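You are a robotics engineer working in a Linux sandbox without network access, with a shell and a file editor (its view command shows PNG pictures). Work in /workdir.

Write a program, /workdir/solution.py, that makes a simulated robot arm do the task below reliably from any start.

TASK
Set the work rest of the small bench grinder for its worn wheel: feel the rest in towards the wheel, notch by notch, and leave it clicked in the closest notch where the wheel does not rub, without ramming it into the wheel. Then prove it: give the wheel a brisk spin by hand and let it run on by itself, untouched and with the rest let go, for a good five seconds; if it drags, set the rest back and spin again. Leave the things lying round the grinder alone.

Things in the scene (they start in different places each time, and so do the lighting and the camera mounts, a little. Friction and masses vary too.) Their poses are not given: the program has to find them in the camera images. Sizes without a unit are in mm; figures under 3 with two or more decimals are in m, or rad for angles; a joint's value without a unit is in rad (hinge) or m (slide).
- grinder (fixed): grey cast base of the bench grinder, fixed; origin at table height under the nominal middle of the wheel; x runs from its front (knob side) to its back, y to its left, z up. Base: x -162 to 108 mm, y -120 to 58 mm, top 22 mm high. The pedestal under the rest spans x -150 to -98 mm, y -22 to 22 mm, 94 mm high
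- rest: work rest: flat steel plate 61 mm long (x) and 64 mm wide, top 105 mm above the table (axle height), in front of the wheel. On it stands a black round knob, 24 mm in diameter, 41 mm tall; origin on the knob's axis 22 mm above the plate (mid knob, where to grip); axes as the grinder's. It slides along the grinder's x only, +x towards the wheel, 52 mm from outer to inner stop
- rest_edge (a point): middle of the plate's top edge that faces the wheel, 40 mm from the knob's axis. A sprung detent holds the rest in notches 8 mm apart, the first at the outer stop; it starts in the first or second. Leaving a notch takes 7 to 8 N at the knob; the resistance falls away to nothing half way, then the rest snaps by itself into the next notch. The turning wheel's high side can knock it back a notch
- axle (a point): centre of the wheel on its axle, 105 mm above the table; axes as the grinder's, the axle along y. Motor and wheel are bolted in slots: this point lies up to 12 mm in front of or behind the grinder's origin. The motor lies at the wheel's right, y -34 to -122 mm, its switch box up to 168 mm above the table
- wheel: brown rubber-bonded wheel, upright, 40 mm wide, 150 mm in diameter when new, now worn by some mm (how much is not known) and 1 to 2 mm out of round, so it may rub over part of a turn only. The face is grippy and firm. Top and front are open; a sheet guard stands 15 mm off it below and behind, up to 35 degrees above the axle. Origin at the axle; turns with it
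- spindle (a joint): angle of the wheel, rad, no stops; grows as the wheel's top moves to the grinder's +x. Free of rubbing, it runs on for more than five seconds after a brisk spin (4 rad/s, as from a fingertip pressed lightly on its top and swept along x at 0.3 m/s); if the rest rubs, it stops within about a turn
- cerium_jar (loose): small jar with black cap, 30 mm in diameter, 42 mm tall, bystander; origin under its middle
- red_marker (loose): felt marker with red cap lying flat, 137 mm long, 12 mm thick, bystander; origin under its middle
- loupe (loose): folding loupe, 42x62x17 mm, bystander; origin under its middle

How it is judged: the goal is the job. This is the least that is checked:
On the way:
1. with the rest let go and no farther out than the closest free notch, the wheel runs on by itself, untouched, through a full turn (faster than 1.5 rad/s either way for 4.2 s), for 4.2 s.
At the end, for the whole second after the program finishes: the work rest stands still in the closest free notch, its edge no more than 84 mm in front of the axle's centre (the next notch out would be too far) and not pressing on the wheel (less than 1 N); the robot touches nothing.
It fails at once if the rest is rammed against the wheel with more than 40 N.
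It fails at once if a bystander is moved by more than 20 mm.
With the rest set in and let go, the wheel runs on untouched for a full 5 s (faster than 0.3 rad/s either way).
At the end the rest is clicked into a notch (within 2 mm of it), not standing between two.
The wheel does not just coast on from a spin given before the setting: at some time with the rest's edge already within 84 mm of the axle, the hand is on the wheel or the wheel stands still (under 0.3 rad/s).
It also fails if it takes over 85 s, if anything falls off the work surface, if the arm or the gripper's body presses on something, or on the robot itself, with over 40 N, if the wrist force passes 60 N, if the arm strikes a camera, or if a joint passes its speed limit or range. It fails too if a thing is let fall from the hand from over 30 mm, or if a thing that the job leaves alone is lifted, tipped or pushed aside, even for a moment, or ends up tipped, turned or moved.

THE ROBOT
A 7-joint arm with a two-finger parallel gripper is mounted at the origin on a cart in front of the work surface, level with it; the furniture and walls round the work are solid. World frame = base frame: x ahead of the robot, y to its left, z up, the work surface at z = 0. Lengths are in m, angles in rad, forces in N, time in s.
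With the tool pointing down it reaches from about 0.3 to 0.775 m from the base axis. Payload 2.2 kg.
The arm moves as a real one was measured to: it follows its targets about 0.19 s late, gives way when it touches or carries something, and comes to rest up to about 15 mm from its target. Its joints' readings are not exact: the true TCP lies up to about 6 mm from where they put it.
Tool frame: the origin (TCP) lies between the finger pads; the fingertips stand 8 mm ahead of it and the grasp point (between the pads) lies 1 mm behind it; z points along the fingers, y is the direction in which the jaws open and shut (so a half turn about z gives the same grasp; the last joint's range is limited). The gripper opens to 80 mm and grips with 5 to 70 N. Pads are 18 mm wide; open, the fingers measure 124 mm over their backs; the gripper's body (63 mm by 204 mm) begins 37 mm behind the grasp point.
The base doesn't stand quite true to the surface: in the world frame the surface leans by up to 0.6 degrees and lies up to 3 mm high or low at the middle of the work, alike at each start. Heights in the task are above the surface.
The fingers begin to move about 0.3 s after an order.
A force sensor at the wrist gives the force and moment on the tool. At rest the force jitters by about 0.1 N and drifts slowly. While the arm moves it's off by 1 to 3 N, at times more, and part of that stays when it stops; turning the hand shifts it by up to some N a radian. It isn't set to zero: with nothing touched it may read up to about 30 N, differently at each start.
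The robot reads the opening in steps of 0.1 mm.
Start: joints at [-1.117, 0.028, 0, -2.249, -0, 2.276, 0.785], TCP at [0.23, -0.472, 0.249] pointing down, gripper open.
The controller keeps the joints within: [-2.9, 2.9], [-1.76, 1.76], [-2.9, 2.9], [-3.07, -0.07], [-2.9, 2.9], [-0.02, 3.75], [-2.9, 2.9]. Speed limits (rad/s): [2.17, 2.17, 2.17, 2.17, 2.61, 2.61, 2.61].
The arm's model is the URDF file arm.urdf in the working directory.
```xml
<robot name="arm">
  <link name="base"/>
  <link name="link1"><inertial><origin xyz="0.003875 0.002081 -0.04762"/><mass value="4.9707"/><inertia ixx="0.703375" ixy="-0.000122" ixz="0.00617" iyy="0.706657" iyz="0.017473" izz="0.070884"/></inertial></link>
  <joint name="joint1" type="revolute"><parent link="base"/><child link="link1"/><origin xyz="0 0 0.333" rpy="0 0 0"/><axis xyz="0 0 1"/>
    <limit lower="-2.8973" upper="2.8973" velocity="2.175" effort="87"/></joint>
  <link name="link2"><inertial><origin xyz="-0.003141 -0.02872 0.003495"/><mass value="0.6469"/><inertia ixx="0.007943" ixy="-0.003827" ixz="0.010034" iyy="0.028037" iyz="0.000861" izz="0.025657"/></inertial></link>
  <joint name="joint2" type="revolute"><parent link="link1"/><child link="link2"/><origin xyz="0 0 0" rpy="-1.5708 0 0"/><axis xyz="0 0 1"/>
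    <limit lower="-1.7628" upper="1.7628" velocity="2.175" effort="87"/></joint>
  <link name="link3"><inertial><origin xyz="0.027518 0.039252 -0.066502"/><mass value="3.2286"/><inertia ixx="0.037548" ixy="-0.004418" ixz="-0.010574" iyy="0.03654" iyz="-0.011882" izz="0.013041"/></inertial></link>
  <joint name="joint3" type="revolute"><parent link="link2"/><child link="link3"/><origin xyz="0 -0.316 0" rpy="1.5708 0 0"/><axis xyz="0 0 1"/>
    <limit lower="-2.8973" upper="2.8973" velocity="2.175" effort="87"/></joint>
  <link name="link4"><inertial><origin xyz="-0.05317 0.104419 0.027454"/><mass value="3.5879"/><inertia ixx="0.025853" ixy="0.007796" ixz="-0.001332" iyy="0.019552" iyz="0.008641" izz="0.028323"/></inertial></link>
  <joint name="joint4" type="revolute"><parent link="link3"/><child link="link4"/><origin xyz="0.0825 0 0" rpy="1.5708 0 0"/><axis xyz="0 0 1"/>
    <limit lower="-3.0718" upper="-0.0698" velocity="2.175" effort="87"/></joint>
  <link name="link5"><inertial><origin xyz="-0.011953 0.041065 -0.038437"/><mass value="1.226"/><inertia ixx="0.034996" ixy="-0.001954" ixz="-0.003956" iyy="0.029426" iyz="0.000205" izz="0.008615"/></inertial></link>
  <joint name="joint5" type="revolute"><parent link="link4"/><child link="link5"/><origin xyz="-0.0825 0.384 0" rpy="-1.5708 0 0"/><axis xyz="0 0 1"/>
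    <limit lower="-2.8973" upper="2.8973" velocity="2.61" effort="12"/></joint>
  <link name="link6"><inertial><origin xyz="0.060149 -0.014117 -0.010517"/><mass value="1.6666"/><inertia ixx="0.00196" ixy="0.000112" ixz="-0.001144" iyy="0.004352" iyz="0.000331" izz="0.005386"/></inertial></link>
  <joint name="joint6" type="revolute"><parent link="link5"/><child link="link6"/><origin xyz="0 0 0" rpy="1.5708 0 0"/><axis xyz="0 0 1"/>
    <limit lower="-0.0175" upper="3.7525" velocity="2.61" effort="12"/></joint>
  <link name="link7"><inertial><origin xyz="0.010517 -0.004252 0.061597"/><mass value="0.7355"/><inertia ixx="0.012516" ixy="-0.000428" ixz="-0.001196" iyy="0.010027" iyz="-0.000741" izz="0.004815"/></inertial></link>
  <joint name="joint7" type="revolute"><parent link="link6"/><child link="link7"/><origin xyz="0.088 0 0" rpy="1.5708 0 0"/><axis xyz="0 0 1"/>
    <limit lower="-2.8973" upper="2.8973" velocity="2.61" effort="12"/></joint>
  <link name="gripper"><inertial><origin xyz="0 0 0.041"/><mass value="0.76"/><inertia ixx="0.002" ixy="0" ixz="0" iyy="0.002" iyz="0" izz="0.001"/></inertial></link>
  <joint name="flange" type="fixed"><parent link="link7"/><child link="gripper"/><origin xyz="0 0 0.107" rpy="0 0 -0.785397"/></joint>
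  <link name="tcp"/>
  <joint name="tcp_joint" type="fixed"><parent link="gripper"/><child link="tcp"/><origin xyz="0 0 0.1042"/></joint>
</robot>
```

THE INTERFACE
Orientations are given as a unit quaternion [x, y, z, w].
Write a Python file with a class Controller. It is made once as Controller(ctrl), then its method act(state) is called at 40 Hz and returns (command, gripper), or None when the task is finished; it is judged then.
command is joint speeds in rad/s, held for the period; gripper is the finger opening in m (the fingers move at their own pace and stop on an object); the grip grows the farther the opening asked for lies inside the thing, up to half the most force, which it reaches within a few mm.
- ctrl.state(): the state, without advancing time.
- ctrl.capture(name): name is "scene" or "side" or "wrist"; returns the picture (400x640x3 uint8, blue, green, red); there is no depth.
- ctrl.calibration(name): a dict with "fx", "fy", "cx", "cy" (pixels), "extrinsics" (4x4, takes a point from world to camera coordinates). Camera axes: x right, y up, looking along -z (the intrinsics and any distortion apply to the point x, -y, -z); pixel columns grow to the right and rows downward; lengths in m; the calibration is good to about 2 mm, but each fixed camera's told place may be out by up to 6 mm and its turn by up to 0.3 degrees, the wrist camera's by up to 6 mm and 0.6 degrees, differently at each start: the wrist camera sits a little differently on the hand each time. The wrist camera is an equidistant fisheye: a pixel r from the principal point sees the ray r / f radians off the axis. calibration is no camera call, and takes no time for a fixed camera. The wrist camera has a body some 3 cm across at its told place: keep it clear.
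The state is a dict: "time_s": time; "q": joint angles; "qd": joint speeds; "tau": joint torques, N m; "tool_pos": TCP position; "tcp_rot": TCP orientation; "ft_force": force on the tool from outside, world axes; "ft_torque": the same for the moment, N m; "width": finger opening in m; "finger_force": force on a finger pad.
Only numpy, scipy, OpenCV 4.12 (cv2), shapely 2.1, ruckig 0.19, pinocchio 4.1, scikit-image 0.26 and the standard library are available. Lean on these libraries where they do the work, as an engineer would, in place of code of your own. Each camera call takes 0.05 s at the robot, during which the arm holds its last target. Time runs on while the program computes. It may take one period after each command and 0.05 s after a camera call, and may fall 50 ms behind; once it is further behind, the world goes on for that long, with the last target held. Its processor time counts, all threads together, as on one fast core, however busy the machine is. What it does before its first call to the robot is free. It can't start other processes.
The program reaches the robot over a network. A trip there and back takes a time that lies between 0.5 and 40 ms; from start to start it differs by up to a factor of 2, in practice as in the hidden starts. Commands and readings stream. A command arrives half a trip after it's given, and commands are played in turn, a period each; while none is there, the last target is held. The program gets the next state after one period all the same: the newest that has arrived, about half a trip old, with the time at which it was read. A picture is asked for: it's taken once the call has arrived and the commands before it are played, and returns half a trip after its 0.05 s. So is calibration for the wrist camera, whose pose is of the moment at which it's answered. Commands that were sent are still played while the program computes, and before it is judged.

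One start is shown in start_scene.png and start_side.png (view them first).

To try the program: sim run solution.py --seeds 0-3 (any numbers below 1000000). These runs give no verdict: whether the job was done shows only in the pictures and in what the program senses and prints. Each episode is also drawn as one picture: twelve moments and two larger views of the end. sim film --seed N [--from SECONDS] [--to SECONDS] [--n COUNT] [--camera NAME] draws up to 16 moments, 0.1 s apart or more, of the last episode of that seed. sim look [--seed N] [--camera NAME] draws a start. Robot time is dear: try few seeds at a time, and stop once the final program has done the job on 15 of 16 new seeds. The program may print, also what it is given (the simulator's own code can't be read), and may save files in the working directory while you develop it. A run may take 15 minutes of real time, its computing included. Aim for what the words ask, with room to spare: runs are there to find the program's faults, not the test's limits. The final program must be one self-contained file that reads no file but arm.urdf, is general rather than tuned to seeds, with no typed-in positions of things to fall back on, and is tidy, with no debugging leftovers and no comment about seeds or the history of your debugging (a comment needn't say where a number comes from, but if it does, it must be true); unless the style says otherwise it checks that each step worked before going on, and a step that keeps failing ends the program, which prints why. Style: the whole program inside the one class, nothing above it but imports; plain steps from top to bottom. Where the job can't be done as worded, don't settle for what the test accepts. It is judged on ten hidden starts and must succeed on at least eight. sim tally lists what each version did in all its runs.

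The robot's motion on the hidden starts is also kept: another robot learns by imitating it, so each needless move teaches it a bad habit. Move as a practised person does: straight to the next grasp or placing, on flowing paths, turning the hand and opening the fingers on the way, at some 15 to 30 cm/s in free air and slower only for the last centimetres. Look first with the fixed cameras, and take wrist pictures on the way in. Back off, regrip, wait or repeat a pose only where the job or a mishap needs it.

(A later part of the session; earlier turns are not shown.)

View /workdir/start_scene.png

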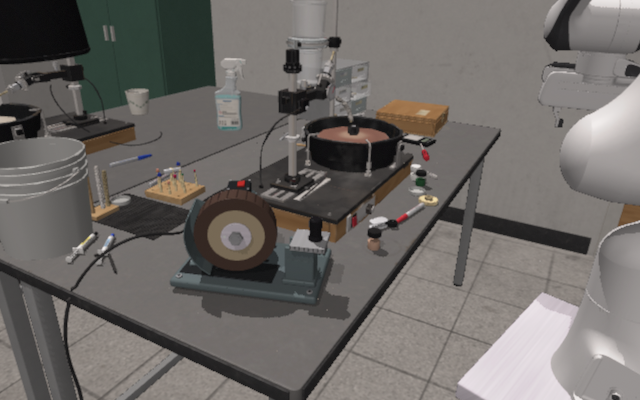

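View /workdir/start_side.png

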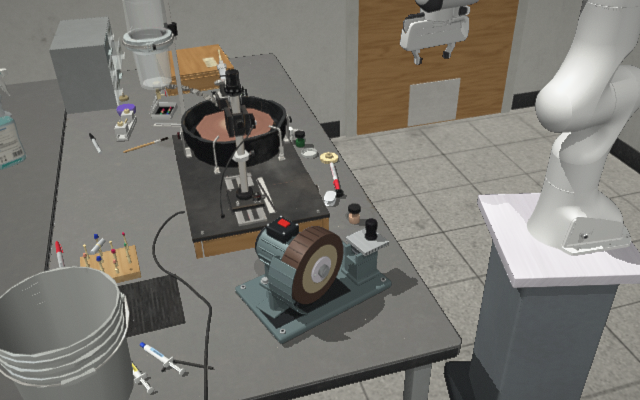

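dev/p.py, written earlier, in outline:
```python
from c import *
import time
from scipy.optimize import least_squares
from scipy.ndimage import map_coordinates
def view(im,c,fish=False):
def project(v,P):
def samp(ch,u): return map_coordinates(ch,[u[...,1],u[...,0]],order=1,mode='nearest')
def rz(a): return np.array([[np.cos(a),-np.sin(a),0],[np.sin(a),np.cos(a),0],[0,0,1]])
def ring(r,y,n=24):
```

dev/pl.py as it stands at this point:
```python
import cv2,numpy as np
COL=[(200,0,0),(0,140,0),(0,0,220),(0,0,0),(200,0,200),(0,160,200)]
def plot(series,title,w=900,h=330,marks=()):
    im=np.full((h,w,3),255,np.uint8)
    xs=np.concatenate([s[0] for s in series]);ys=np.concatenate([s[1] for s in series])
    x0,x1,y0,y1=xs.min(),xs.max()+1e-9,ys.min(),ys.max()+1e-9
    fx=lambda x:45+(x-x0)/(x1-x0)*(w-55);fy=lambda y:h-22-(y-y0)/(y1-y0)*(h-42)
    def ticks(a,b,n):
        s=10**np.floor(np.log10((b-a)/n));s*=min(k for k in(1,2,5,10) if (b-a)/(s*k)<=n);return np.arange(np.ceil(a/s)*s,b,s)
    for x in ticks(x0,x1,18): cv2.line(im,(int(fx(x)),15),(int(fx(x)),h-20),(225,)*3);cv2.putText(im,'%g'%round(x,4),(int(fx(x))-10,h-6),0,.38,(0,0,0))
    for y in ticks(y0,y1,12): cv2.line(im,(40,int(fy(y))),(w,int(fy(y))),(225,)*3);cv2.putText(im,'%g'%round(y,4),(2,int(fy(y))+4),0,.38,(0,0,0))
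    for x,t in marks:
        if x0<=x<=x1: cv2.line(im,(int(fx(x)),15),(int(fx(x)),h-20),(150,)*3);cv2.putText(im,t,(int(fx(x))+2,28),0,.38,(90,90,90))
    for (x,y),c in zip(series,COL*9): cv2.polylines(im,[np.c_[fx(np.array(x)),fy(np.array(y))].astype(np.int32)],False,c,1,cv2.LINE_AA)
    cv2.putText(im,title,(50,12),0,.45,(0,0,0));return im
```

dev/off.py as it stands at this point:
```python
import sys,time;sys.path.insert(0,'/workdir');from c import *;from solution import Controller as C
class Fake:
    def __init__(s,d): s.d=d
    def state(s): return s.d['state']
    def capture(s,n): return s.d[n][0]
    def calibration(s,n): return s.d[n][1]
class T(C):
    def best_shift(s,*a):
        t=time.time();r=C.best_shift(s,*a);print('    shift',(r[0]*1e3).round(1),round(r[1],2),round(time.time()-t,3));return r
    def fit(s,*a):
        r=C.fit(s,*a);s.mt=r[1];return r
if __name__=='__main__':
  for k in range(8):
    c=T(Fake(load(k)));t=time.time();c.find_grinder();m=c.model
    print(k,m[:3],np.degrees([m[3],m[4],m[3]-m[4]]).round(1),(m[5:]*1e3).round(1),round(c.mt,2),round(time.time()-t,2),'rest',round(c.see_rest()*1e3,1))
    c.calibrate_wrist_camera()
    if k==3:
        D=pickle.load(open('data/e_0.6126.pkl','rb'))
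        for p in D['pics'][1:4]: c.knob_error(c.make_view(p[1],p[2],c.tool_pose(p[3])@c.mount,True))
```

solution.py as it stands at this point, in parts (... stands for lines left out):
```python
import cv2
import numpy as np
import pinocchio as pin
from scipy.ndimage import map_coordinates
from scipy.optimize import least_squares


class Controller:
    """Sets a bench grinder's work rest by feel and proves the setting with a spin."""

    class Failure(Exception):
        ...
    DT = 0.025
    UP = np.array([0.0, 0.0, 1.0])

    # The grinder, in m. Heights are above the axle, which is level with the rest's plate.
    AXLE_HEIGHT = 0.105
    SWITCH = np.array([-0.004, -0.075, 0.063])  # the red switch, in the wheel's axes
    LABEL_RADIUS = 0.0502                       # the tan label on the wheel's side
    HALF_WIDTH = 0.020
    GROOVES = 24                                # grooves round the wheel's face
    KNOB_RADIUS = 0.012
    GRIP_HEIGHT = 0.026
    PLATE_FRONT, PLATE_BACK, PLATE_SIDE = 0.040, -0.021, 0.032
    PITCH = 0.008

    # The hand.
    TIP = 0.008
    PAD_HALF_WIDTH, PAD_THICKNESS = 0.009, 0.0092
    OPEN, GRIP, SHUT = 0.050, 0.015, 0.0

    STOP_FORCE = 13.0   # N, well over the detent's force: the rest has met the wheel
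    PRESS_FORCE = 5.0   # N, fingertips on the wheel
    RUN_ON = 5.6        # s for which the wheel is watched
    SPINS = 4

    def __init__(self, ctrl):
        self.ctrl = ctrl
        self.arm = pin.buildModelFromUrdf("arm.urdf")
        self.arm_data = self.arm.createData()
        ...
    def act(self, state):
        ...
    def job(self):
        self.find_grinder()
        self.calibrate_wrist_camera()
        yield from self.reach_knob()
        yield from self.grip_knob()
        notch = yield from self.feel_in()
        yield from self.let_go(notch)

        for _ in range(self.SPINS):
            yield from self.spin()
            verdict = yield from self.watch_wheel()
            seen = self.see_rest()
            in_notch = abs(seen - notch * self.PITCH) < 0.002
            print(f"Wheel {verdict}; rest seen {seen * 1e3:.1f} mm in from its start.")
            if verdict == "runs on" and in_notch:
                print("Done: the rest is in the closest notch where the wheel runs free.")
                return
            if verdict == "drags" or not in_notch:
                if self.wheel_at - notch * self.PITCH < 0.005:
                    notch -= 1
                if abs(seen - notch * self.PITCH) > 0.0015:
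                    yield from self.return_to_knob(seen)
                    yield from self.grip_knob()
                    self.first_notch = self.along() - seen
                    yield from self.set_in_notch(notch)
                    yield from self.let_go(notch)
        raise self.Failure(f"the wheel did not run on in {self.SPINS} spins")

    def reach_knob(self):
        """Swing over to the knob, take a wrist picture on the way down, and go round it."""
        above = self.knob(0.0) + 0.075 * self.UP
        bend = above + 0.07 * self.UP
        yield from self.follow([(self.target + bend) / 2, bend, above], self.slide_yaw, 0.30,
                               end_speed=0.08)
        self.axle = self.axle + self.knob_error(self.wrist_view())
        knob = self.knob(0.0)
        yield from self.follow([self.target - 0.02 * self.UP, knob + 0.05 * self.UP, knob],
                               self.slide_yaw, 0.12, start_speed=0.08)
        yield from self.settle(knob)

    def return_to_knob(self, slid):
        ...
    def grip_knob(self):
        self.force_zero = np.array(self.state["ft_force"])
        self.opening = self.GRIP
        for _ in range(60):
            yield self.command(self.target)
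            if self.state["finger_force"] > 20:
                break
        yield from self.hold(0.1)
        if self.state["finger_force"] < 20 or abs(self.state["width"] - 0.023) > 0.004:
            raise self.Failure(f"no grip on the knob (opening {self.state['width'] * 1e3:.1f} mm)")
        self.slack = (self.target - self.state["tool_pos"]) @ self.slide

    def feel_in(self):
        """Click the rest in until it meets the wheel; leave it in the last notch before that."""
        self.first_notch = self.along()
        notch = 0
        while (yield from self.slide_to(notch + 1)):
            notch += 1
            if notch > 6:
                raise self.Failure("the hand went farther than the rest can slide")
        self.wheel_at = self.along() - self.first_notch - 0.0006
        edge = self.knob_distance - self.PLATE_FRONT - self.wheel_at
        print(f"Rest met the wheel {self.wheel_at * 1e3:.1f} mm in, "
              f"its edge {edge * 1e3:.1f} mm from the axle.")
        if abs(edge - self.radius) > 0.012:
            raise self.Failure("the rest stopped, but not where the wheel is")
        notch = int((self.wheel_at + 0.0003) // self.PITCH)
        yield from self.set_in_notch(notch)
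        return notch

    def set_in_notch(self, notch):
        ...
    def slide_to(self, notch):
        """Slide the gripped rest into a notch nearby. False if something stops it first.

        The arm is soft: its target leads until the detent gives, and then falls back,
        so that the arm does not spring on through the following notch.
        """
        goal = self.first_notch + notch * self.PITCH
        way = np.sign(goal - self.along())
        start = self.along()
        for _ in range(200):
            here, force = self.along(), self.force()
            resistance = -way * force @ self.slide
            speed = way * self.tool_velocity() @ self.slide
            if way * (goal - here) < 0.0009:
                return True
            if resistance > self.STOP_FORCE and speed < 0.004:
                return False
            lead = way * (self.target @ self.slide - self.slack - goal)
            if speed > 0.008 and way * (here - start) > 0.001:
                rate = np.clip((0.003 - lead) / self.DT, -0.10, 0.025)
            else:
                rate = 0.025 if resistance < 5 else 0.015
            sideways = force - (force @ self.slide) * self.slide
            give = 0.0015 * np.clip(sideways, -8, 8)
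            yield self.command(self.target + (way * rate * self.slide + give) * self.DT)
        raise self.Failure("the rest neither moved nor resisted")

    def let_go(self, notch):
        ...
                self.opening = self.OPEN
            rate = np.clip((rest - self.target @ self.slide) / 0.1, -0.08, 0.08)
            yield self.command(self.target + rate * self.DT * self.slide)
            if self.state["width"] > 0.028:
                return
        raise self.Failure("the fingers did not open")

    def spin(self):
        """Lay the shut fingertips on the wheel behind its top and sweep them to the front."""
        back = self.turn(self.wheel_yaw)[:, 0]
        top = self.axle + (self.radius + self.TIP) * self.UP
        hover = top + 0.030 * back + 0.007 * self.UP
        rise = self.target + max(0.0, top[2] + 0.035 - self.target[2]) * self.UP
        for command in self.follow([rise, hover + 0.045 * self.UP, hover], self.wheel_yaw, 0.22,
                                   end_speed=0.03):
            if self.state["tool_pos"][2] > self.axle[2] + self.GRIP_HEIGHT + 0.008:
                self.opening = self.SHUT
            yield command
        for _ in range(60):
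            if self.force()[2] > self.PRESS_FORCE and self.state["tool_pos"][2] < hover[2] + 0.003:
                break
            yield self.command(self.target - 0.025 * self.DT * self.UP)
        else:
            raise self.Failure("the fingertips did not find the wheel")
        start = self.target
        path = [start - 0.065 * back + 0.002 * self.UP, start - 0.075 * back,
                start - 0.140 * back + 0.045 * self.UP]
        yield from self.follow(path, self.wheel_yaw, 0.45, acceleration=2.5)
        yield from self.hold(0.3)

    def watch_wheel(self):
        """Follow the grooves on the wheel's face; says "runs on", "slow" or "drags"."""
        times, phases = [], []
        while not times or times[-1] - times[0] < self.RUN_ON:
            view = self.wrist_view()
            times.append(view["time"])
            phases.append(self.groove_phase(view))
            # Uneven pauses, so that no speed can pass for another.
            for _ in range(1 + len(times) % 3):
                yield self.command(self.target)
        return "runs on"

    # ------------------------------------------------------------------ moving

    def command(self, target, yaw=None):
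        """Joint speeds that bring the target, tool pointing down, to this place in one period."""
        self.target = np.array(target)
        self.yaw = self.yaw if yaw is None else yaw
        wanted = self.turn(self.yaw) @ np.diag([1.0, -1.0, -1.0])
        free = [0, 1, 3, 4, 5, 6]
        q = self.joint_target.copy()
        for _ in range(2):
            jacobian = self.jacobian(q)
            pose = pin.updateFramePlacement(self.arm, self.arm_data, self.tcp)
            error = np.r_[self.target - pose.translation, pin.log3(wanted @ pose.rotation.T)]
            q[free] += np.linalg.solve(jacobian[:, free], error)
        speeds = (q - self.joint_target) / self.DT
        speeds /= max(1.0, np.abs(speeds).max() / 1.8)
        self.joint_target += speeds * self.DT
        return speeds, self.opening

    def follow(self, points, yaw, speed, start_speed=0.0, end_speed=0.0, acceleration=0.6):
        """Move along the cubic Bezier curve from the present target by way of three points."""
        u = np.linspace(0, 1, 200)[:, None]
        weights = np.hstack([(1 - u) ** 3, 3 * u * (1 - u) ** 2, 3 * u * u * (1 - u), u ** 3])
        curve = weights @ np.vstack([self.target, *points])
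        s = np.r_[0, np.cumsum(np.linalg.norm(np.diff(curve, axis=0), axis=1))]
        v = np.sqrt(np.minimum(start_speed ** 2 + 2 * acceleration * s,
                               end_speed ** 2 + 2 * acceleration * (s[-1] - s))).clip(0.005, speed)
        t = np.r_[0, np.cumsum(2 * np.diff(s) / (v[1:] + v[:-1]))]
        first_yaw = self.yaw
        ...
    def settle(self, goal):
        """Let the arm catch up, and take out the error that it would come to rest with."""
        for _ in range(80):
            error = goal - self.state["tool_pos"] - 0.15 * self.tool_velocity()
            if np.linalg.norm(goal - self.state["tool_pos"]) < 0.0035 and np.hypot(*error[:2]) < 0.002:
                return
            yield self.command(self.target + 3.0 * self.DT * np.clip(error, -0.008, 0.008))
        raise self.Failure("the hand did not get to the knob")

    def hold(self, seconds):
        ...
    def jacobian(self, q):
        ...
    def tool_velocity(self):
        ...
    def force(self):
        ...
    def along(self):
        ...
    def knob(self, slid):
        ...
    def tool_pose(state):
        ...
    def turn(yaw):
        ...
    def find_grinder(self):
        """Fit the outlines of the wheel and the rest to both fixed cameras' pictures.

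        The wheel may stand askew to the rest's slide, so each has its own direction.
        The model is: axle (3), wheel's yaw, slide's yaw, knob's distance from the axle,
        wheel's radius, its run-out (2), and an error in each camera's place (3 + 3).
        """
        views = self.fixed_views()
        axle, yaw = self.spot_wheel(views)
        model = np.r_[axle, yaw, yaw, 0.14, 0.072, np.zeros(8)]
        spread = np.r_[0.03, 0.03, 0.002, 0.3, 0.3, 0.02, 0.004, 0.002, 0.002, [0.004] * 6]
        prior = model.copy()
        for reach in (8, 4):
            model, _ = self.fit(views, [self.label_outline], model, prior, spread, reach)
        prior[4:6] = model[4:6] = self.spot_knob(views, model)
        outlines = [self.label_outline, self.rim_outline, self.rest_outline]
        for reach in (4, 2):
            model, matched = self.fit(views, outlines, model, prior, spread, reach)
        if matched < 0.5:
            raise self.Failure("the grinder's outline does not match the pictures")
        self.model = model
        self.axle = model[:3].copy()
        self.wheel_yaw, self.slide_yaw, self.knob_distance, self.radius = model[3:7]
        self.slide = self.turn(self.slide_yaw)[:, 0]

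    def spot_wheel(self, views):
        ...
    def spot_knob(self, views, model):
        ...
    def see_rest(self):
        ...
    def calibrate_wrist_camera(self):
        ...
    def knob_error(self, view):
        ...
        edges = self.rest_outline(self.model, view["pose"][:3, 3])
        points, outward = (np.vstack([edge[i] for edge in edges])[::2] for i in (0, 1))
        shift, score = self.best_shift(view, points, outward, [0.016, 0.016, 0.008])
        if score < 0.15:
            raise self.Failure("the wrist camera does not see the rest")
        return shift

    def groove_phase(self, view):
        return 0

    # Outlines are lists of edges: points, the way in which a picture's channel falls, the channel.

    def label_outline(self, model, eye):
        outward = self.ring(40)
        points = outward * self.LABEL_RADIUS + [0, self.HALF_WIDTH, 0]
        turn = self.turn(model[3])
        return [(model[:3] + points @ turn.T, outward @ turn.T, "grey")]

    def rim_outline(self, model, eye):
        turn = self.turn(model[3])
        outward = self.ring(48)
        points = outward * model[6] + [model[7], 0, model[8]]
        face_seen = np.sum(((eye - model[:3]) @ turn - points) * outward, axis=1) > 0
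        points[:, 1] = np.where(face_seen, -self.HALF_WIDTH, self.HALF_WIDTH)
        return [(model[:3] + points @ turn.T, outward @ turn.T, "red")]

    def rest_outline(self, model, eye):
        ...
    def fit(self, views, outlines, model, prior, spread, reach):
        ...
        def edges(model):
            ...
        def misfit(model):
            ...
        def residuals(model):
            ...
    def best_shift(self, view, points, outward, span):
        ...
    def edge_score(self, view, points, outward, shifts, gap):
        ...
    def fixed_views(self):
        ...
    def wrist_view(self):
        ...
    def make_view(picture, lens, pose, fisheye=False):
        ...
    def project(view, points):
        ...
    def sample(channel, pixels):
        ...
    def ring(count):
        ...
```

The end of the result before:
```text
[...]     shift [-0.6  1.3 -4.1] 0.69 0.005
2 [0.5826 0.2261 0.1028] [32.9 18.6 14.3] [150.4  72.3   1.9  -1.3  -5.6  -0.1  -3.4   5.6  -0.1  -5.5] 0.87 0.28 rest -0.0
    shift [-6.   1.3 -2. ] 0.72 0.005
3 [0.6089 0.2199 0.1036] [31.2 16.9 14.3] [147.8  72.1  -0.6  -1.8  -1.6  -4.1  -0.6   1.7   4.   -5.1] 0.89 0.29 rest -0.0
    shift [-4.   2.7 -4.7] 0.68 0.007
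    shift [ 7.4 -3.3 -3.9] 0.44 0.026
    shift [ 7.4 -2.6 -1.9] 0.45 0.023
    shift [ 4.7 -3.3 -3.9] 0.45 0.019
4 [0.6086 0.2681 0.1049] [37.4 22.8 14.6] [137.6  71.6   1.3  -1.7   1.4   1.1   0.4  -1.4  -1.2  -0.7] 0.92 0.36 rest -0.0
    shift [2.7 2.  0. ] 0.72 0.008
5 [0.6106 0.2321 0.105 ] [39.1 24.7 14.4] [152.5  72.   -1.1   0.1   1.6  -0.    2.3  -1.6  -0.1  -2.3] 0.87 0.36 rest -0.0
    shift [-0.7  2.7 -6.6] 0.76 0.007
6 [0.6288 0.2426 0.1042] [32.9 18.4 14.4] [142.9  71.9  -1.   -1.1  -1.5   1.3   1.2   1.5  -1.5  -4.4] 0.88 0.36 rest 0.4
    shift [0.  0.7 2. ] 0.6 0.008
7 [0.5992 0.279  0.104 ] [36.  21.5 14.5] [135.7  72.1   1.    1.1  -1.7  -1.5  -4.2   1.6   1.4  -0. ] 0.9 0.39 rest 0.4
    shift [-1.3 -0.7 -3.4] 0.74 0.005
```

```bash
cd /workdir; cat > dev/wrap_tail.py <<'E'

import pickle
Base=Controller
class Spy:
    def __init__(s,c,o): s.c=c;s.o=o
    def state(s): return s.c.state()
    def calibration(s,n): return s.c.calibration(n)
    def capture(s,n):
        im=s.c.capture(n);s.o.pics.append((n,im,s.c.state(),s.o.tag));return im
class Controller(Base):
    def __init__(s,c):
        s.log=[];s.pics=[];s.tag='';s.notes={};s.cal={n:c.calibration(n) for n in('scene','side')};Base.__init__(s,Spy(c,s))
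    def knob_error(s,v):
        r=Base.knob_error(s,v);print('knob error',(r@s.turn(s.slide_yaw)*1e3).round(1));return r
    def act(s,st):
        r=Base.act(s,st)
        g=s.steps;names=[]
        while g is not None and hasattr(g,'gi_code'): names.append(g.gi_code.co_name);g=g.gi_yieldfrom
        s.tag='/'.join(n[:6] for n in names[1:])
        s.log.append(dict(st,p=s.target.copy(),tag=s.tag,opening=s.opening))
        if r is None:
            keep={k:v for k,v in s.__dict__.items() if isinstance(v,(np.ndarray,float,int,dict,list))}
            name='/workdir/data/r_%.4f.pkl'%s.model[0];pickle.dump(keep,open(name,'wb'));print(name,(s.model[:3]*1e3).round(),np.degrees(s.model[3:5]).round(1),(s.model[5:9]*1e3).round(1))
        return r
E
cat > dev/run.sh <<'E'
cd /workdir; cat solution.py dev/wrap_tail.py > dev/w.py; sim run dev/w.py --seeds $1
E
cat > dev/a2.py <<'E'
import sys;from p import *;from pl import plot
D=pickle.load(open(sys.argv[1],'rb'));L=D['log'];Rm=rz(D['slide_yaw'])
t=np.array([l['time_s'] for l in L]);g=lambda k:np.array([l[k] for l in L]);tag=g('tag')
P=(g('tool_pos')-D['axle'])@Rm*1e3;T=(g('p')-D['axle'])@Rm*1e3;F=(g('ft_force')-D['force_zero'])@Rm
V=np.linalg.norm(np.gradient(P,t,axis=0),axis=1)
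mk=[(t[i],tag[i].split('/')[-1]) for i in range(len(t)) if tag[i]!=tag[i-1]]
has=lambda *w:np.array([any(x.startswith(k) for k in w) for x in tag])
b=has('feel','grip','let','set');c=has('spin');i0=np.argmax(c);i1=i0+np.argmin(c[i0:]);c[i1:]=False;c2=c.copy();c2[:i1-65]=False
ims=[plot([(t,V)],'speed',marks=mk),plot([(t,F[:,i]) for i in range(3)],'F',marks=mk),
plot([(t[b],P[b,0]),(t[b],T[b,0])],'x',marks=mk),plot([(t[b],F[b,i]) for i in range(3)],'F',marks=mk),
plot([(P[c,0],P[c,2]),(T[c,0],T[c,2])],'path'),plot([(t[c2],F[c2,i]) for i in range(3)]+[(t[c2],V[c2]/40)],'F, v/40',marks=mk),
plot([(t,g('width')*1e3),(t,g('finger_force'))],'grip',marks=mk),plot([(P[b,0],F[b,0])],'F vs x')]
cv2.imwrite('dev/o.png',np.vstack([np.hstack(ims[i:i+2]) for i in range(0,8,2)]))
pi=[p for p in D['pics'] if p[0]=='wrist'][1:10]
if len(pi)==9: cv2.imwrite('dev/o2.png',np.vstack([np.hstack([p[1] for p in pi[i:i+3]]) for i in(0,3,6)]))
E
sh dev/run.sh 2
```

```text
seed 2: ran (24.52 s, 0.23 s of it while the program computed)
  peaks (forces smoothed over 0.04 s; joint_speed as a share of its limit): {'wrist_N': 14.02, 'joint_speed': 0.57}
  printed:
    knob error [ 0.3 -9.9 -1.9]
    Rest met the wheel 36.7 mm in, its edge 73.7 mm from the axle.
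    Wheel runs on; rest seen 32.0 mm in from its start.
    Done: the rest is in the closest notch where the wheel runs free.
    /workdir/data/r_0.5826.pkl [583. 226. 103.] [32.9 18.6] [150.4  72.3   1.9  -1.3]
seed 2 drawn, picture: /workdir/pics/film_10_2.png
1 run
```

```bash
cd /workdir; python dev/a2.py data/r_0.5826.pkl
```

View /workdir/dev/o.png

View /workdir/dev/o2.png

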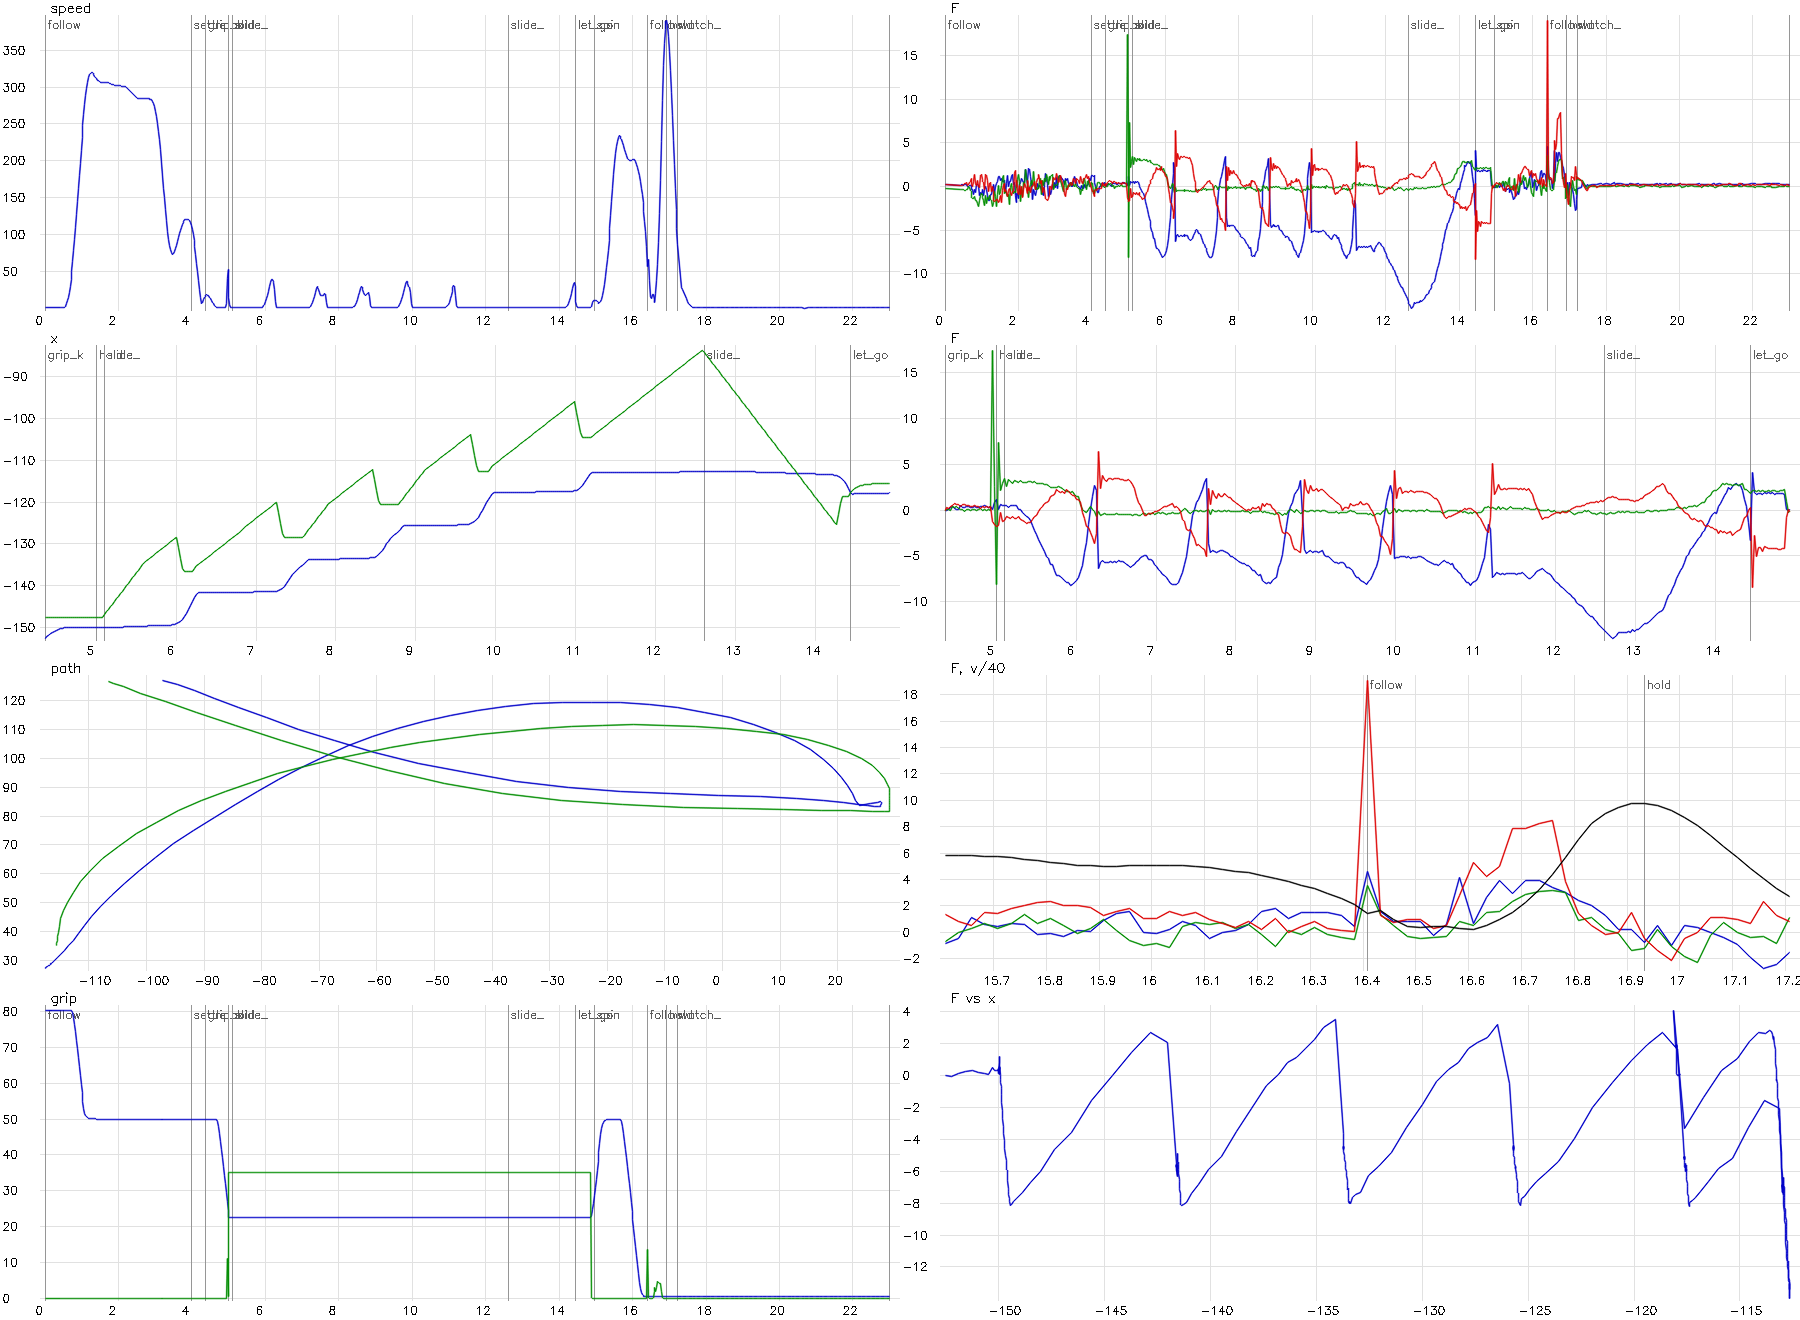

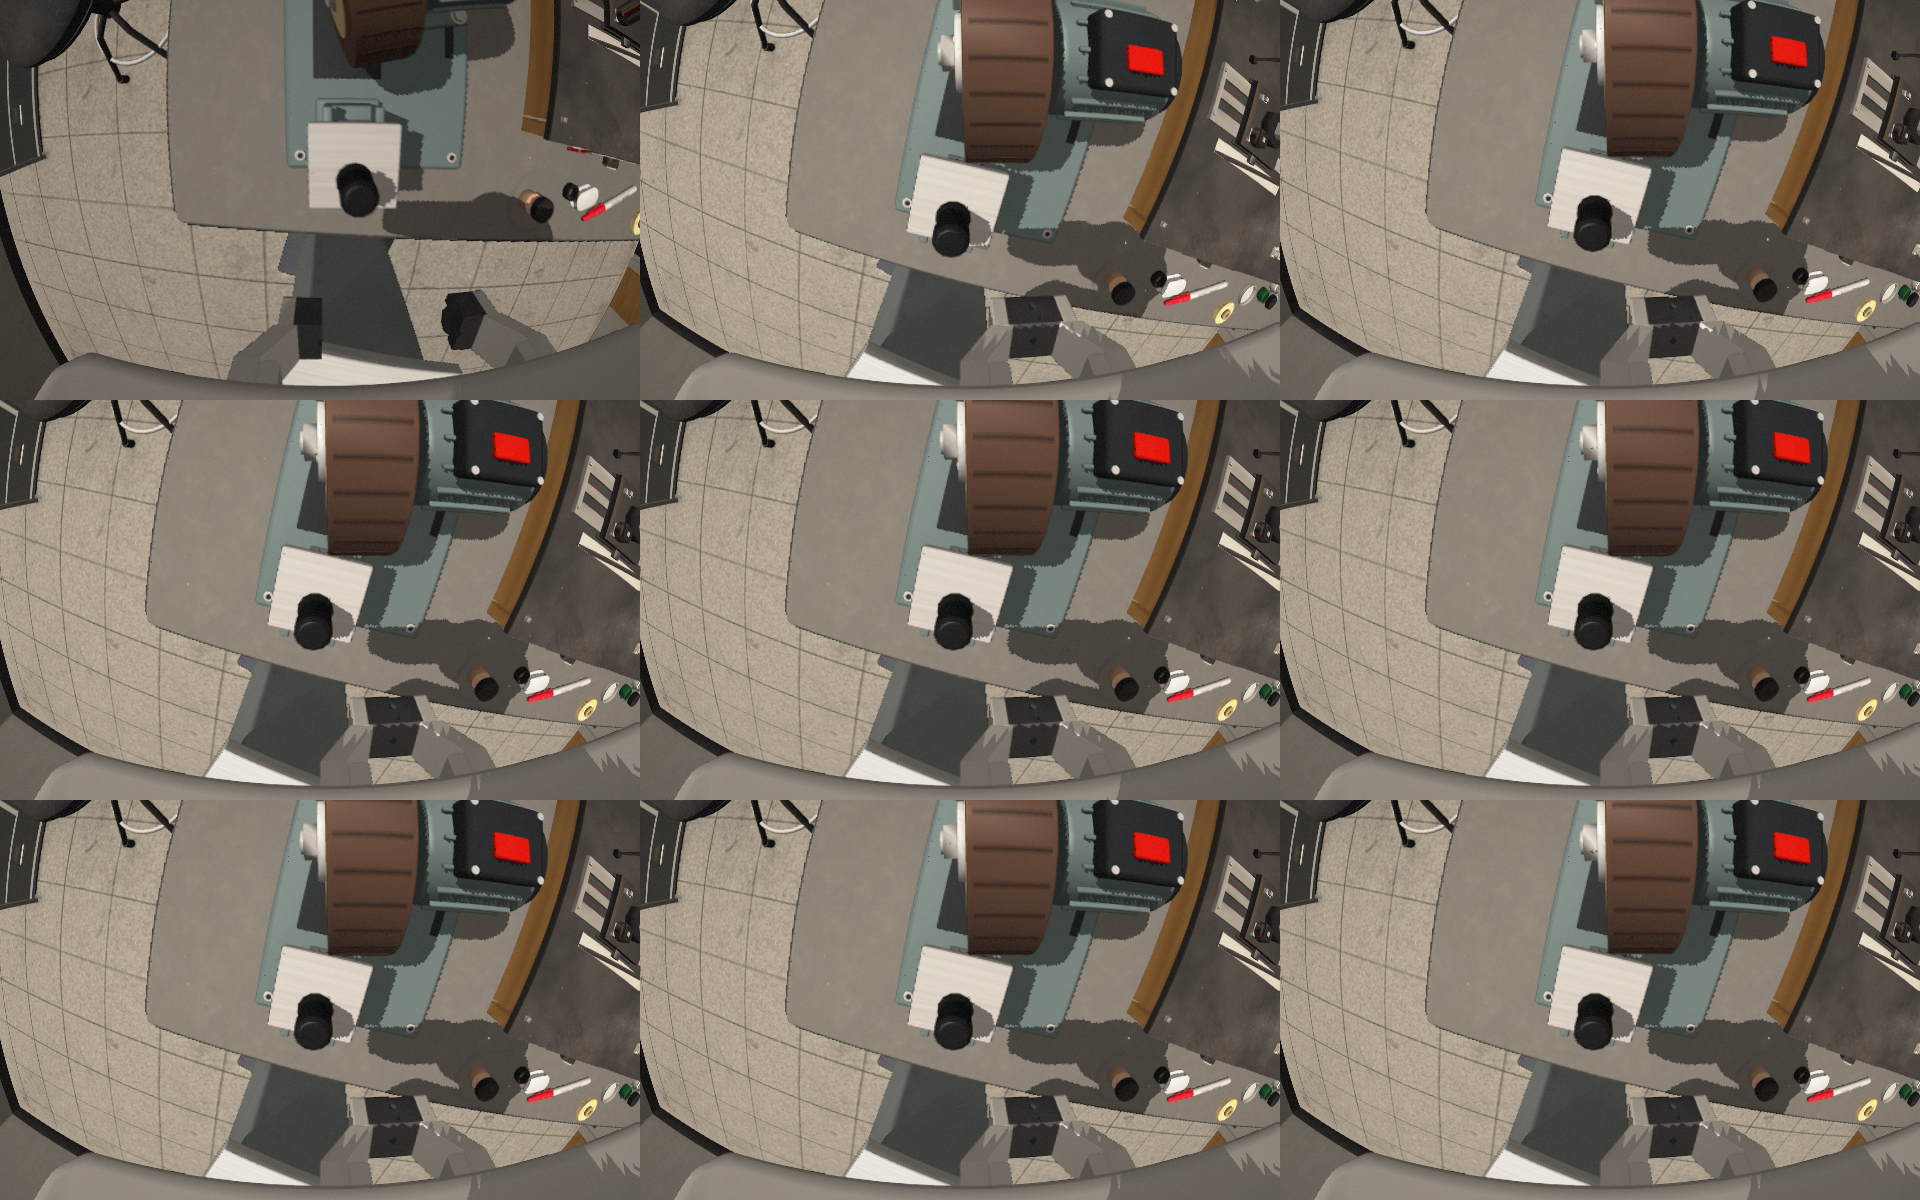

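```bash
cd /workdir; cat > dev/a3.py <<'E'
import sys;from off import *;from pl import plot
def mk(f):
    D=pickle.load(open(f,'rb'));c=C.__new__(T);c.__dict__.update(D);return c
c=mk(sys.argv[1])
W=[p for p in c.pics if p[0]=='wrist']
ts=[];ph=[];rows=[]
for n,im,st,tag in W[2:]:
    v=c.make_view(im,c.wrist,c.tool_pose(st)@c.mount,True)
    a=np.radians(np.linspace(-10,50,120,endpoint=False))
    P=np.stack([np.c_[-c.radius*np.sin(a),0*a+y,c.radius*np.cos(a)] for y in np.linspace(-.009,.009,7)])@c.turn(c.wheel_yaw).T+c.axle
    L=c.sample(v['light'],c.project(v,P)).mean(0)
    rows.append(L-np.median(L));ts.append(st['time_s'])
rows=np.array(rows);ts=np.array(ts);print(np.diff(ts).round(3))
from scipy.ndimage import median_filter
R=rows-median_filter(rows,size=(1,21),mode='nearest')
z=(R*np.hanning(120)*np.exp(1j*24*a)).sum(1);print(abs(z).round(2));z/=abs(z)
w=np.arange(-1,8,.02);d=z[1:]*z[:-1].conj();S=(d[:,None]*np.exp(-1j*24*w*np.diff(ts)[:,None])).real
sp=[w[S[i:i+6].mean(0).argmax()] for i in range(len(S)-5)];print(np.round(sp,2));print(np.round([S[i:i+6].mean(0).max() for i in range(len(S)-5)],2))
cv2.imwrite('dev/o.png',cv2.resize(np.clip(128+rows*250,0,255).astype(np.uint8),None,fx=8,fy=12,interpolation=cv2.INTER_NEAREST))
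# knob error from stationary late frames vs. the moving one
t=np.array([l['time_s'] for l in c.log]);P=np.array([l['tool_pos'] for l in c.log])
n,im,st,tag=W[1];i=np.searchsorted(t,st['time_s']);print(t[i-3:i+2],(P[i-3:i+2]-c.axle)@c.turn(c.slide_yaw)*1e3)
Rm=c.turn(c.slide_yaw);print('moving,after',c.knob_error(c.make_view(im,c.wrist,c.tool_pose(st)@c.mount,True))@Rm*1e3)
c.model[5]-=.032
for n,im,st,tag in W[-2:]: print('still',c.knob_error(c.make_view(im,c.wrist,c.tool_pose(st)@c.mount,True))@Rm*1e3)
for l in c.log:
    if l['tag'].startswith('grip') or 'settle' in l['tag']: print(round(l['time_s'],2),((l['tool_pos']-c.knob(0))@Rm*1e3).round(1),l['width'])
print(c.mount)
E
python dev/a3.py data/r_0.5826.pkl
```

View /workdir/dev/o.png

```text
[0.133 0.15  0.1   0.125 0.15  0.108 0.133 0.15  0.1   0.125 0.158 0.108 0.125 0.15  0.1   0.133 0.158 0.1   0.125 0.15  0.1   0.133 0.158 0.1   0.125 0.15
 0.108 0.133 0.15  0.1   0.125 0.158 0.108 0.125 0.15  0.1   0.125 0.158 0.108 0.125 0.15  0.1   0.133 0.158]
[2.04 1.82 1.69 1.84 1.89 1.8  1.77 1.78 1.72 1.7  1.67 1.73 1.74 1.71 1.75 1.76 1.78 1.84 1.93 1.88 1.97 1.89 1.89 1.88 1.91 1.89 1.96 1.87 1.85 1.8  1.9
 1.81 1.89 1.82 1.84 1.9  1.97 1.91 1.93 2.07 2.03 2.03 2.06 2.05 2.04]
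[3.76 3.72 3.64 3.62 3.56 3.44 3.44 3.42 3.34 3.34 3.28 3.28 3.28 3.22 3.16 3.14 3.08 3.   2.96 2.9  2.82 2.76 2.74 2.7  2.66 2.62 2.54 2.54 2.54 2.46 2.44
 2.42 2.38 2.34 2.32 2.26 2.24 2.18 2.14]
[0.84 0.81 0.92 0.92 0.92 0.86 0.86 0.87 0.93 0.94 0.9  0.9  0.89 0.94 0.93 0.93 0.83 0.83 0.92 0.93 0.93 0.89 0.88 0.9  0.95 0.95 0.91 0.91 0.91 0.96 0.96
 0.96 0.91 0.91 0.96 0.97 0.96 0.93 0.91]
[3.0833 3.1083 3.1333 3.2333 3.2583] [[-177.4986  -12.41    135.4233]
 [-174.2721   -8.2174  132.8885]
 [-171.3034   -4.3792  130.1451]
 [-162.3653    6.621   117.5703]
 [-160.9237    8.1824  114.2614]]
    shift [ 5.3 -2.  -7.4] 0.44 0.021
moving,after [ 4.387  -3.5839 -7.4   ]
    shift [ 3.3 -9.3 -0.7] 0.47 0.02
still [ 0.1661 -9.8667 -0.7   ]
    shift [ 3.3 -9.3 -0.7] 0.47 0.02
still [ 0.1661 -9.8667 -0.7   ]
3.98 [-2.   3.5 15.9] 0.049946
4.01 [-2.1  3.4 13.1] 0.049946
4.03 [-2.1  3.3 10.5] 0.049946
4.06 [-2.1  3.3  8.1] 0.049946
4.08 [-2.2  3.3  5.9] 0.049946
4.11 [-2.3  3.3  4. ] 0.049946
4.13 [-2.4  3.3  2.3] 0.049946
4.16 [-2.5  3.3  0.9] 0.049946
4.18 [-2.6  3.2 -0.1] 0.049946
4.21 [-2.7  3.2 -0.9] 0.049946
4.23 [-2.8  3.1 -1.4] 0.049946
4.26 [-2.9  3.  -1.5] 0.049946
4.28 [-2.8  2.8 -1.5] 0.049946
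4.31 [-2.7  2.7 -1.4] 0.049946
4.33 [-2.4  2.5 -1.3] 0.049946
4.36 [-2.2  2.3 -1.1] 0.049946
4.38 [-1.8  2.1 -0.9] 0.049946
4.41 [-1.5  1.9 -0.6] 0.049946
4.43 [-1.2  1.7 -0.4] 0.049946
4.46 [-0.8  1.6 -0.2] 0.049946
4.48 [-0.5  1.4 -0. ] 0.049946
4.51 [-0.3  1.2  0.1] 0.049946
4.53 [-0.1  1.1  0.3] 0.049946
4.56 [0.1 1.  0.4] 0.049946
4.58 [0.2 0.9 0.5] 0.049946
4.61 [0.3 0.8 0.5] 0.049946
4.63 [0.3 0.7 0.6] 0.049946
4.66 [0.4 0.7 0.6] 0.049946
4.68 [0.4 0.7 0.6] 0.049946
4.71 [0.4 0.7 0.6] 0.049268
4.73 [0.4 0.7 0.6] 0.047799
4.76 [0.4 0.7 0.6] 0.045991
4.78 [0.4 0.7 0.6] 0.043844
4.81 [0.4 0.7 0.6] 0.041583999999999996
4.83 [0.4 0.7 0.6] 0.039210999999999996
4.86 [0.4 0.7 0.6] 0.036725
4.88 [0.4 0.7 0.6] 0.034239
4.91 [0.4 0.7 0.6] 0.031866
4.93 [0.4 0.7 0.6] 0.02938
4.96 [0.4 1.  0.6] 0.026893999999999998
4.98 [0.4 2.7 0.7] 0.024408
5.01 [0.4 3.7 0.7] 0.022487
5.03 [0.4 3.4 0.7] 0.022373999999999998
5.06 [0.4 3.5 0.7] 0.022373999999999998
5.08 [0.4 3.5 0.7] 0.022373999999999998
[[ 0.0002  0.9382  0.3461  0.0802]
 [ 1.     -0.0002 -0.0001 -0.0252]
 [ 0.      0.3461 -0.9382 -0.0814]
 [ 0.      0.      0.      1.    ]]
```

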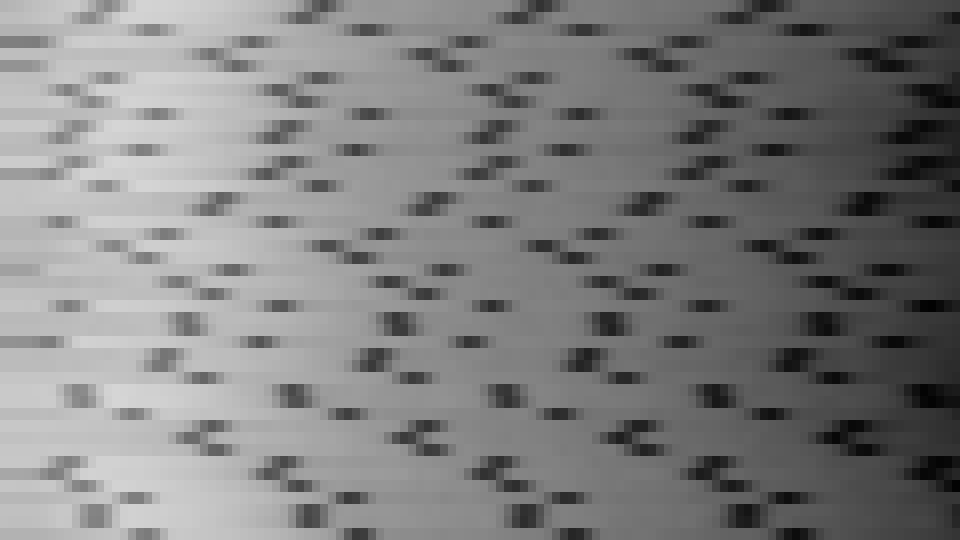

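```bash
cd /workdir; cat > dev/a4.py <<'E'
from off import *
from scipy.ndimage import median_filter
for k in range(8):
    d=load(k);c=C(Fake(d));c.find_grinder();m=c.model;out=[]
    for v,sh,(a0,a1) in zip(c.fixed_views(),m[9:].reshape(2,3),((-35,45),(-45,25))):
        a=np.radians(np.linspace(a0,a1,200))
        P=np.stack([np.c_[-c.radius*np.sin(a)+m[7],0*a+y,c.radius*np.cos(a)+m[8]] for y in np.linspace(-.009,.009,9)])@c.turn(c.wheel_yaw).T+c.axle+sh
        L=c.sample(v['light'],c.project(v,P)).mean(0);L=L-median_filter(L,31,mode='nearest')
        N=np.arange(20,34,.05);out.append(N[abs((L*np.hanning(200))@np.exp(1j*a[:,None]*N)).argmax()].round(2))
    print(out)
E
python dev/a4.py
```

```text
[np.float64(27.6), np.float64(26.85)]
[np.float64(27.4), np.float64(27.35)]
[np.float64(27.85), np.float64(27.3)]
[np.float64(27.35), np.float64(27.55)]
[np.float64(27.1), np.float64(27.15)]
[np.float64(27.6), np.float64(27.25)]
[np.float64(27.4), np.float64(27.55)]
[np.float64(27.0), np.float64(27.35)]
```

```bash
cd /workdir; python - <<'E'
s=open('solution.py').read()
def rep(a,b):
    global s
    assert s.count(a)==1,a
    s=s.replace(a,b)
def between(a,b,new):
    global s
    i=s.index(a);j=s.index(b,i);s=s[:i]+new+s[j:]
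rep("import map_coordinates","import map_coordinates, median_filter")
rep("GROOVES = 24                                # grooves round the wheel's face","GROOVE_PITCH = 0.23                         # rad between the grooves on the wheel's face")
rep("PRESS_FORCE = 5.0 ","PRESS_FORCE = 3.5 ")
rep("RUN_ON = 5.6 ","RUN_ON = 5.3 ")
between("        for _ in range(self.SPINS):","    def reach_knob",'''        for _ in range(self.SPINS):
            good_stroke = yield from self.spin()
            verdict = yield from self.watch_wheel()
            seen = self.see_rest()
            in_notch = abs(seen - notch * self.PITCH) < 0.0015
            print(f"The wheel {verdict}; the rest stands {seen * 1e3:.1f} mm in from its start.")
            if verdict == "runs on" and in_notch:
                print("Done: the rest is in the closest notch where the wheel runs free.")
                return
            rubbed = (verdict == "drags" and good_stroke) or not in_notch
            if rubbed and self.wheel_at - notch * self.PITCH < self.RUB_GAP:
                notch -= 1
            if abs(seen - notch * self.PITCH) >= 0.0015:
                yield from self.return_to_knob(seen)
                yield from self.grip_knob()
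                self.first_notch = self.along() - seen
                yield from self.set_in_notch(notch)
                yield from self.let_go(notch)
        raise self.Failure(f"the wheel did not run on in {self.SPINS} spins")

''')
rep("    PITCH = 0.008\n","    PITCH = 0.008\n    RUB_GAP = 0.0055                            # the wheel's high side cannot close a wider gap\n")
rep("self.axle = self.axle + self.knob_error(self.wrist_view())","self.axle[:2] += self.knob_error(self.wrist_view())[:2]")
rep("self.axle = model[:3].copy()","self.axle = np.r_[model[:2], self.AXLE_HEIGHT]")
rep('''        self.opening = self.GRIP
        for _ in range(60):
            yield self.command(self.target)
''','''        for _ in range(80):
            pace = 0.2 if self.opening > 0.036 else 0.035
            self.opening = max(self.GRIP, self.opening - pace * self.DT)
            yield self.command(self.target)
''')
rep("self.first_notch - 0.0006","self.first_notch - 0.0008  # less the give of the pads")
rep("rate = 0.025 if resistance < 5 else 0.015","rate = np.interp(resistance, [-3, 0, 6], [0.06, 0.035, 0.018])")
between("    def spin(self):","    # ------------------------------------------------------------------ moving",'''    def spin(self):
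        """Lay the shut fingertips on the wheel behind its top and sweep them to the front.

        True if they stayed on the wheel for a good stroke.
        """
        back = self.turn(self.wheel_yaw)[:, 0]
        top = self.axle + (self.radius + self.TIP) * self.UP
        hover = top + 0.028 * back + 0.011 * self.UP
        rise = self.target + max(0.0, top[2] + 0.030 - self.target[2]) * self.UP
        for command in self.follow([rise, hover + 0.035 * self.UP, hover], self.wheel_yaw, 0.22,
                                   end_speed=0.025, acceleration=0.45):
            if self.state["tool_pos"][2] > self.axle[2] + self.GRIP_HEIGHT + 0.004:
                self.opening = self.SHUT
            yield command

        pressed = 0
        while pressed < 3:
            if self.target[2] < top[2] - 0.025:
                raise self.Failure("the fingertips did not find the wheel")
            yield self.command(self.target - 0.025 * self.DT * self.UP)
            pressed = pressed + 1 if self.force()[2] > self.PRESS_FORCE else 0

        touch, stroke = self.state["tool_pos"] @ back, 0.0
        sweep = [self.target - ahead * back + up * self.UP
                 for ahead, up in ((0.080, -0.004), (0.095, -0.008), (0.135, 0.055))]
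        for commands in (self.follow(sweep, self.wheel_yaw, 0.45, acceleration=2.5), self.hold(0.3)):
            for command in commands:
                yield command
                if self.force()[2] > self.PRESS_FORCE:
                    stroke = touch - self.state["tool_pos"] @ back
        return stroke > 0.02

    def watch_wheel(self):
        """Follow the grooves on the wheel's face. Says "runs on", "drags" or "was spun too weakly"."""
        times, phases = [], []
        while not times or times[-1] - times[0] < self.RUN_ON:
            view = self.wrist_view()
            times.append(view["time"])
            phases.append(self.groove_phase(view))
            stands = len(phases) >= 4 and np.all(np.abs(np.array(phases[-4:]) - phases[-1]) < 0.3)
            if stands:
                break
            # Uneven pauses, so that the evenly spaced grooves tell one speed from another.
            for _ in range(1 + len(times) % 3):
                yield self.command(self.target)
        if stands and times[-1] - times[0] < 3.0:
            return "drags"

        candidates = np.arange(-0.5, 7.5, 0.02)
        turned = np.array(phases[1:]) / phases[:-1]
        match = (turned * np.exp(-2j * np.pi * np.outer(candidates, np.diff(times)) / self.GROOVE_PITCH)).real
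        first, middle, last = (candidates[match[:, part].sum(axis=1).argmax()] for part in
                               (slice(0, 6), slice(len(turned) // 2 - 3, len(turned) // 2 + 3), slice(-6, None)))
        print(f"Wheel speed: {first:.1f}, {middle:.1f} and at last {last:.1f} rad/s.")
        if not stands and middle > last > 1.4:
            return "runs on"
        return "drags" if first > 3.8 else "was spun too weakly"

''')
between("    def groove_phase","    # Outlines are",'''    def groove_phase(self, view):
        """Where the grooves stand on the wheel's upper front, as a complex number of length one."""
        angles = np.radians(np.linspace(-5, 50, 110))
        face = np.stack([np.c_[-self.radius * np.sin(angles), np.full(110, y), self.radius * np.cos(angles)]
                         for y in np.linspace(-0.008, 0.008, 7)])
        pixels = self.project(view, self.axle + face @ self.turn(self.wheel_yaw).T)
        profile = self.sample(view["light"], pixels).mean(axis=0)
        grooves = (profile - median_filter(profile, 21, mode="nearest")) * np.hanning(110)
        phase = grooves @ np.exp(2j * np.pi * angles / self.GROOVE_PITCH)
        if abs(phase) < 0.15:
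            raise self.Failure("the wrist camera does not see the wheel's grooves")
        return phase / abs(phase)

''')
open('solution.py','w').write(s)
s=open('dev/wrap_tail.py').read()
rep("    def act(s,st):",'''    def spin(s):
        r=yield from Base.spin(s);print('good stroke',r);return r
    def let_go(s,n):
        if PEEK: s.ctrl.capture('scene');s.ctrl.capture('side')
        yield from Base.let_go(s,n)
    def act(s,st):''')
s="\nPEEK=True"+s
open('dev/wrap_tail.py','w').write(s)
E
sh dev/run.sh 0-3
```

```text
seed 0: ran (29.11 s, 0.19 s of it while the program computed)
  peaks (forces smoothed over 0.04 s; joint_speed as a share of its limit): {'wrist_N': 16.02, 'joint_speed': 0.61}
  printed:
    knob error [ 6.  -5.3 -5.3]
    Rest met the wheel 31.8 mm in, its edge 75.9 mm from the axle.
    good stroke True
    The wheel drags; the rest stands 32.0 mm in from its start.
    good stroke True
    Wheel speed: 4.8, 4.0 and at last 3.2 rad/s.
    The wheel runs on; the rest stands 24.0 mm in from its start.
    Done: the rest is in the closest notch where the wheel runs free.
    /workdir/data/r_0.6089.pkl [609. 220. 104.] [31.2 16.9] [147.8  72.1  -0.6  -1.8]
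seed 1: ran (21.93 s, 0.2 s of it while the program computed)
  peaks (forces smoothed over 0.04 s; joint_speed as a share of its limit): {'wrist_N': 16.26, 'joint_speed': 0.5}
  printed:
    knob error [ 0.7 -4.7 -2.1]
    Rest met the wheel 23.6 mm in, its edge 77.5 mm from the axle.
    good stroke True
    Wheel speed: 4.9, 4.0 and at last 3.3 rad/s.
    The wheel runs on; the rest stands 16.0 mm in from its start.
    Done: the rest is in the closest notch where the wheel runs free.
    /workdir/data/r_0.5998.pkl [600. 217. 104.] [52.1 37.7] [ 1.411e+02  7.180e+01 -8.000e-01 -1.000e-01]
seed 2: ran (23.07 s, 0.22 s of it while the program computed)
  peaks (forces smoothed over 0.04 s; joint_speed as a share of its limit): {'wrist_N': 16.2, 'joint_speed': 0.58}
  printed:
    knob error [ 0.3 -9.9 -1.9]
    Rest met the wheel 36.5 mm in, its edge 73.9 mm from the axle.
    good stroke True
    Wheel speed: 4.7, 4.0 and at last 3.2 rad/s.
    The wheel runs on; the rest stands 32.0 mm in from its start.
    Done: the rest is in the closest notch where the wheel runs free.
    /workdir/data/r_0.5826.pkl [583. 226. 103.] [32.9 18.6] [150.4  72.3   1.9  -1.3]
seed 3: ran (26.87 s, 0.32 s of it while the program computed)
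  peaks (forces smoothed over 0.04 s; joint_speed as a share of its limit): {'wrist_N': 16.48, 'joint_speed': 0.52}
  printed:
    knob error [ 1.5 -5.4 -3.4]
    Rest met the wheel 15.9 mm in, its edge 75.5 mm from the axle.
    good stroke True
    The wheel drags; the rest stands 16.8 mm in from its start.
    good stroke True
    Wheel speed: 4.7, 3.9 and at last 3.1 rad/s.
    The wheel runs on; the rest stands 8.8 mm in from its start.
    Done: the rest is in the closest notch where the wheel runs free.
    /workdir/data/r_0.5585.pkl [559. 210. 105.] [43.7 29.3] [131.3  72.    1.7   0.4]
seed 0 drawn, picture: /workdir/pics/film_14_0.png
seed 1 drawn, picture: /workdir/pics/film_14_1.png
seed 2 drawn, picture: /workdir/pics/film_14_2.png
seed 3 drawn, picture: /workdir/pics/film_14_3.png
4 run
```

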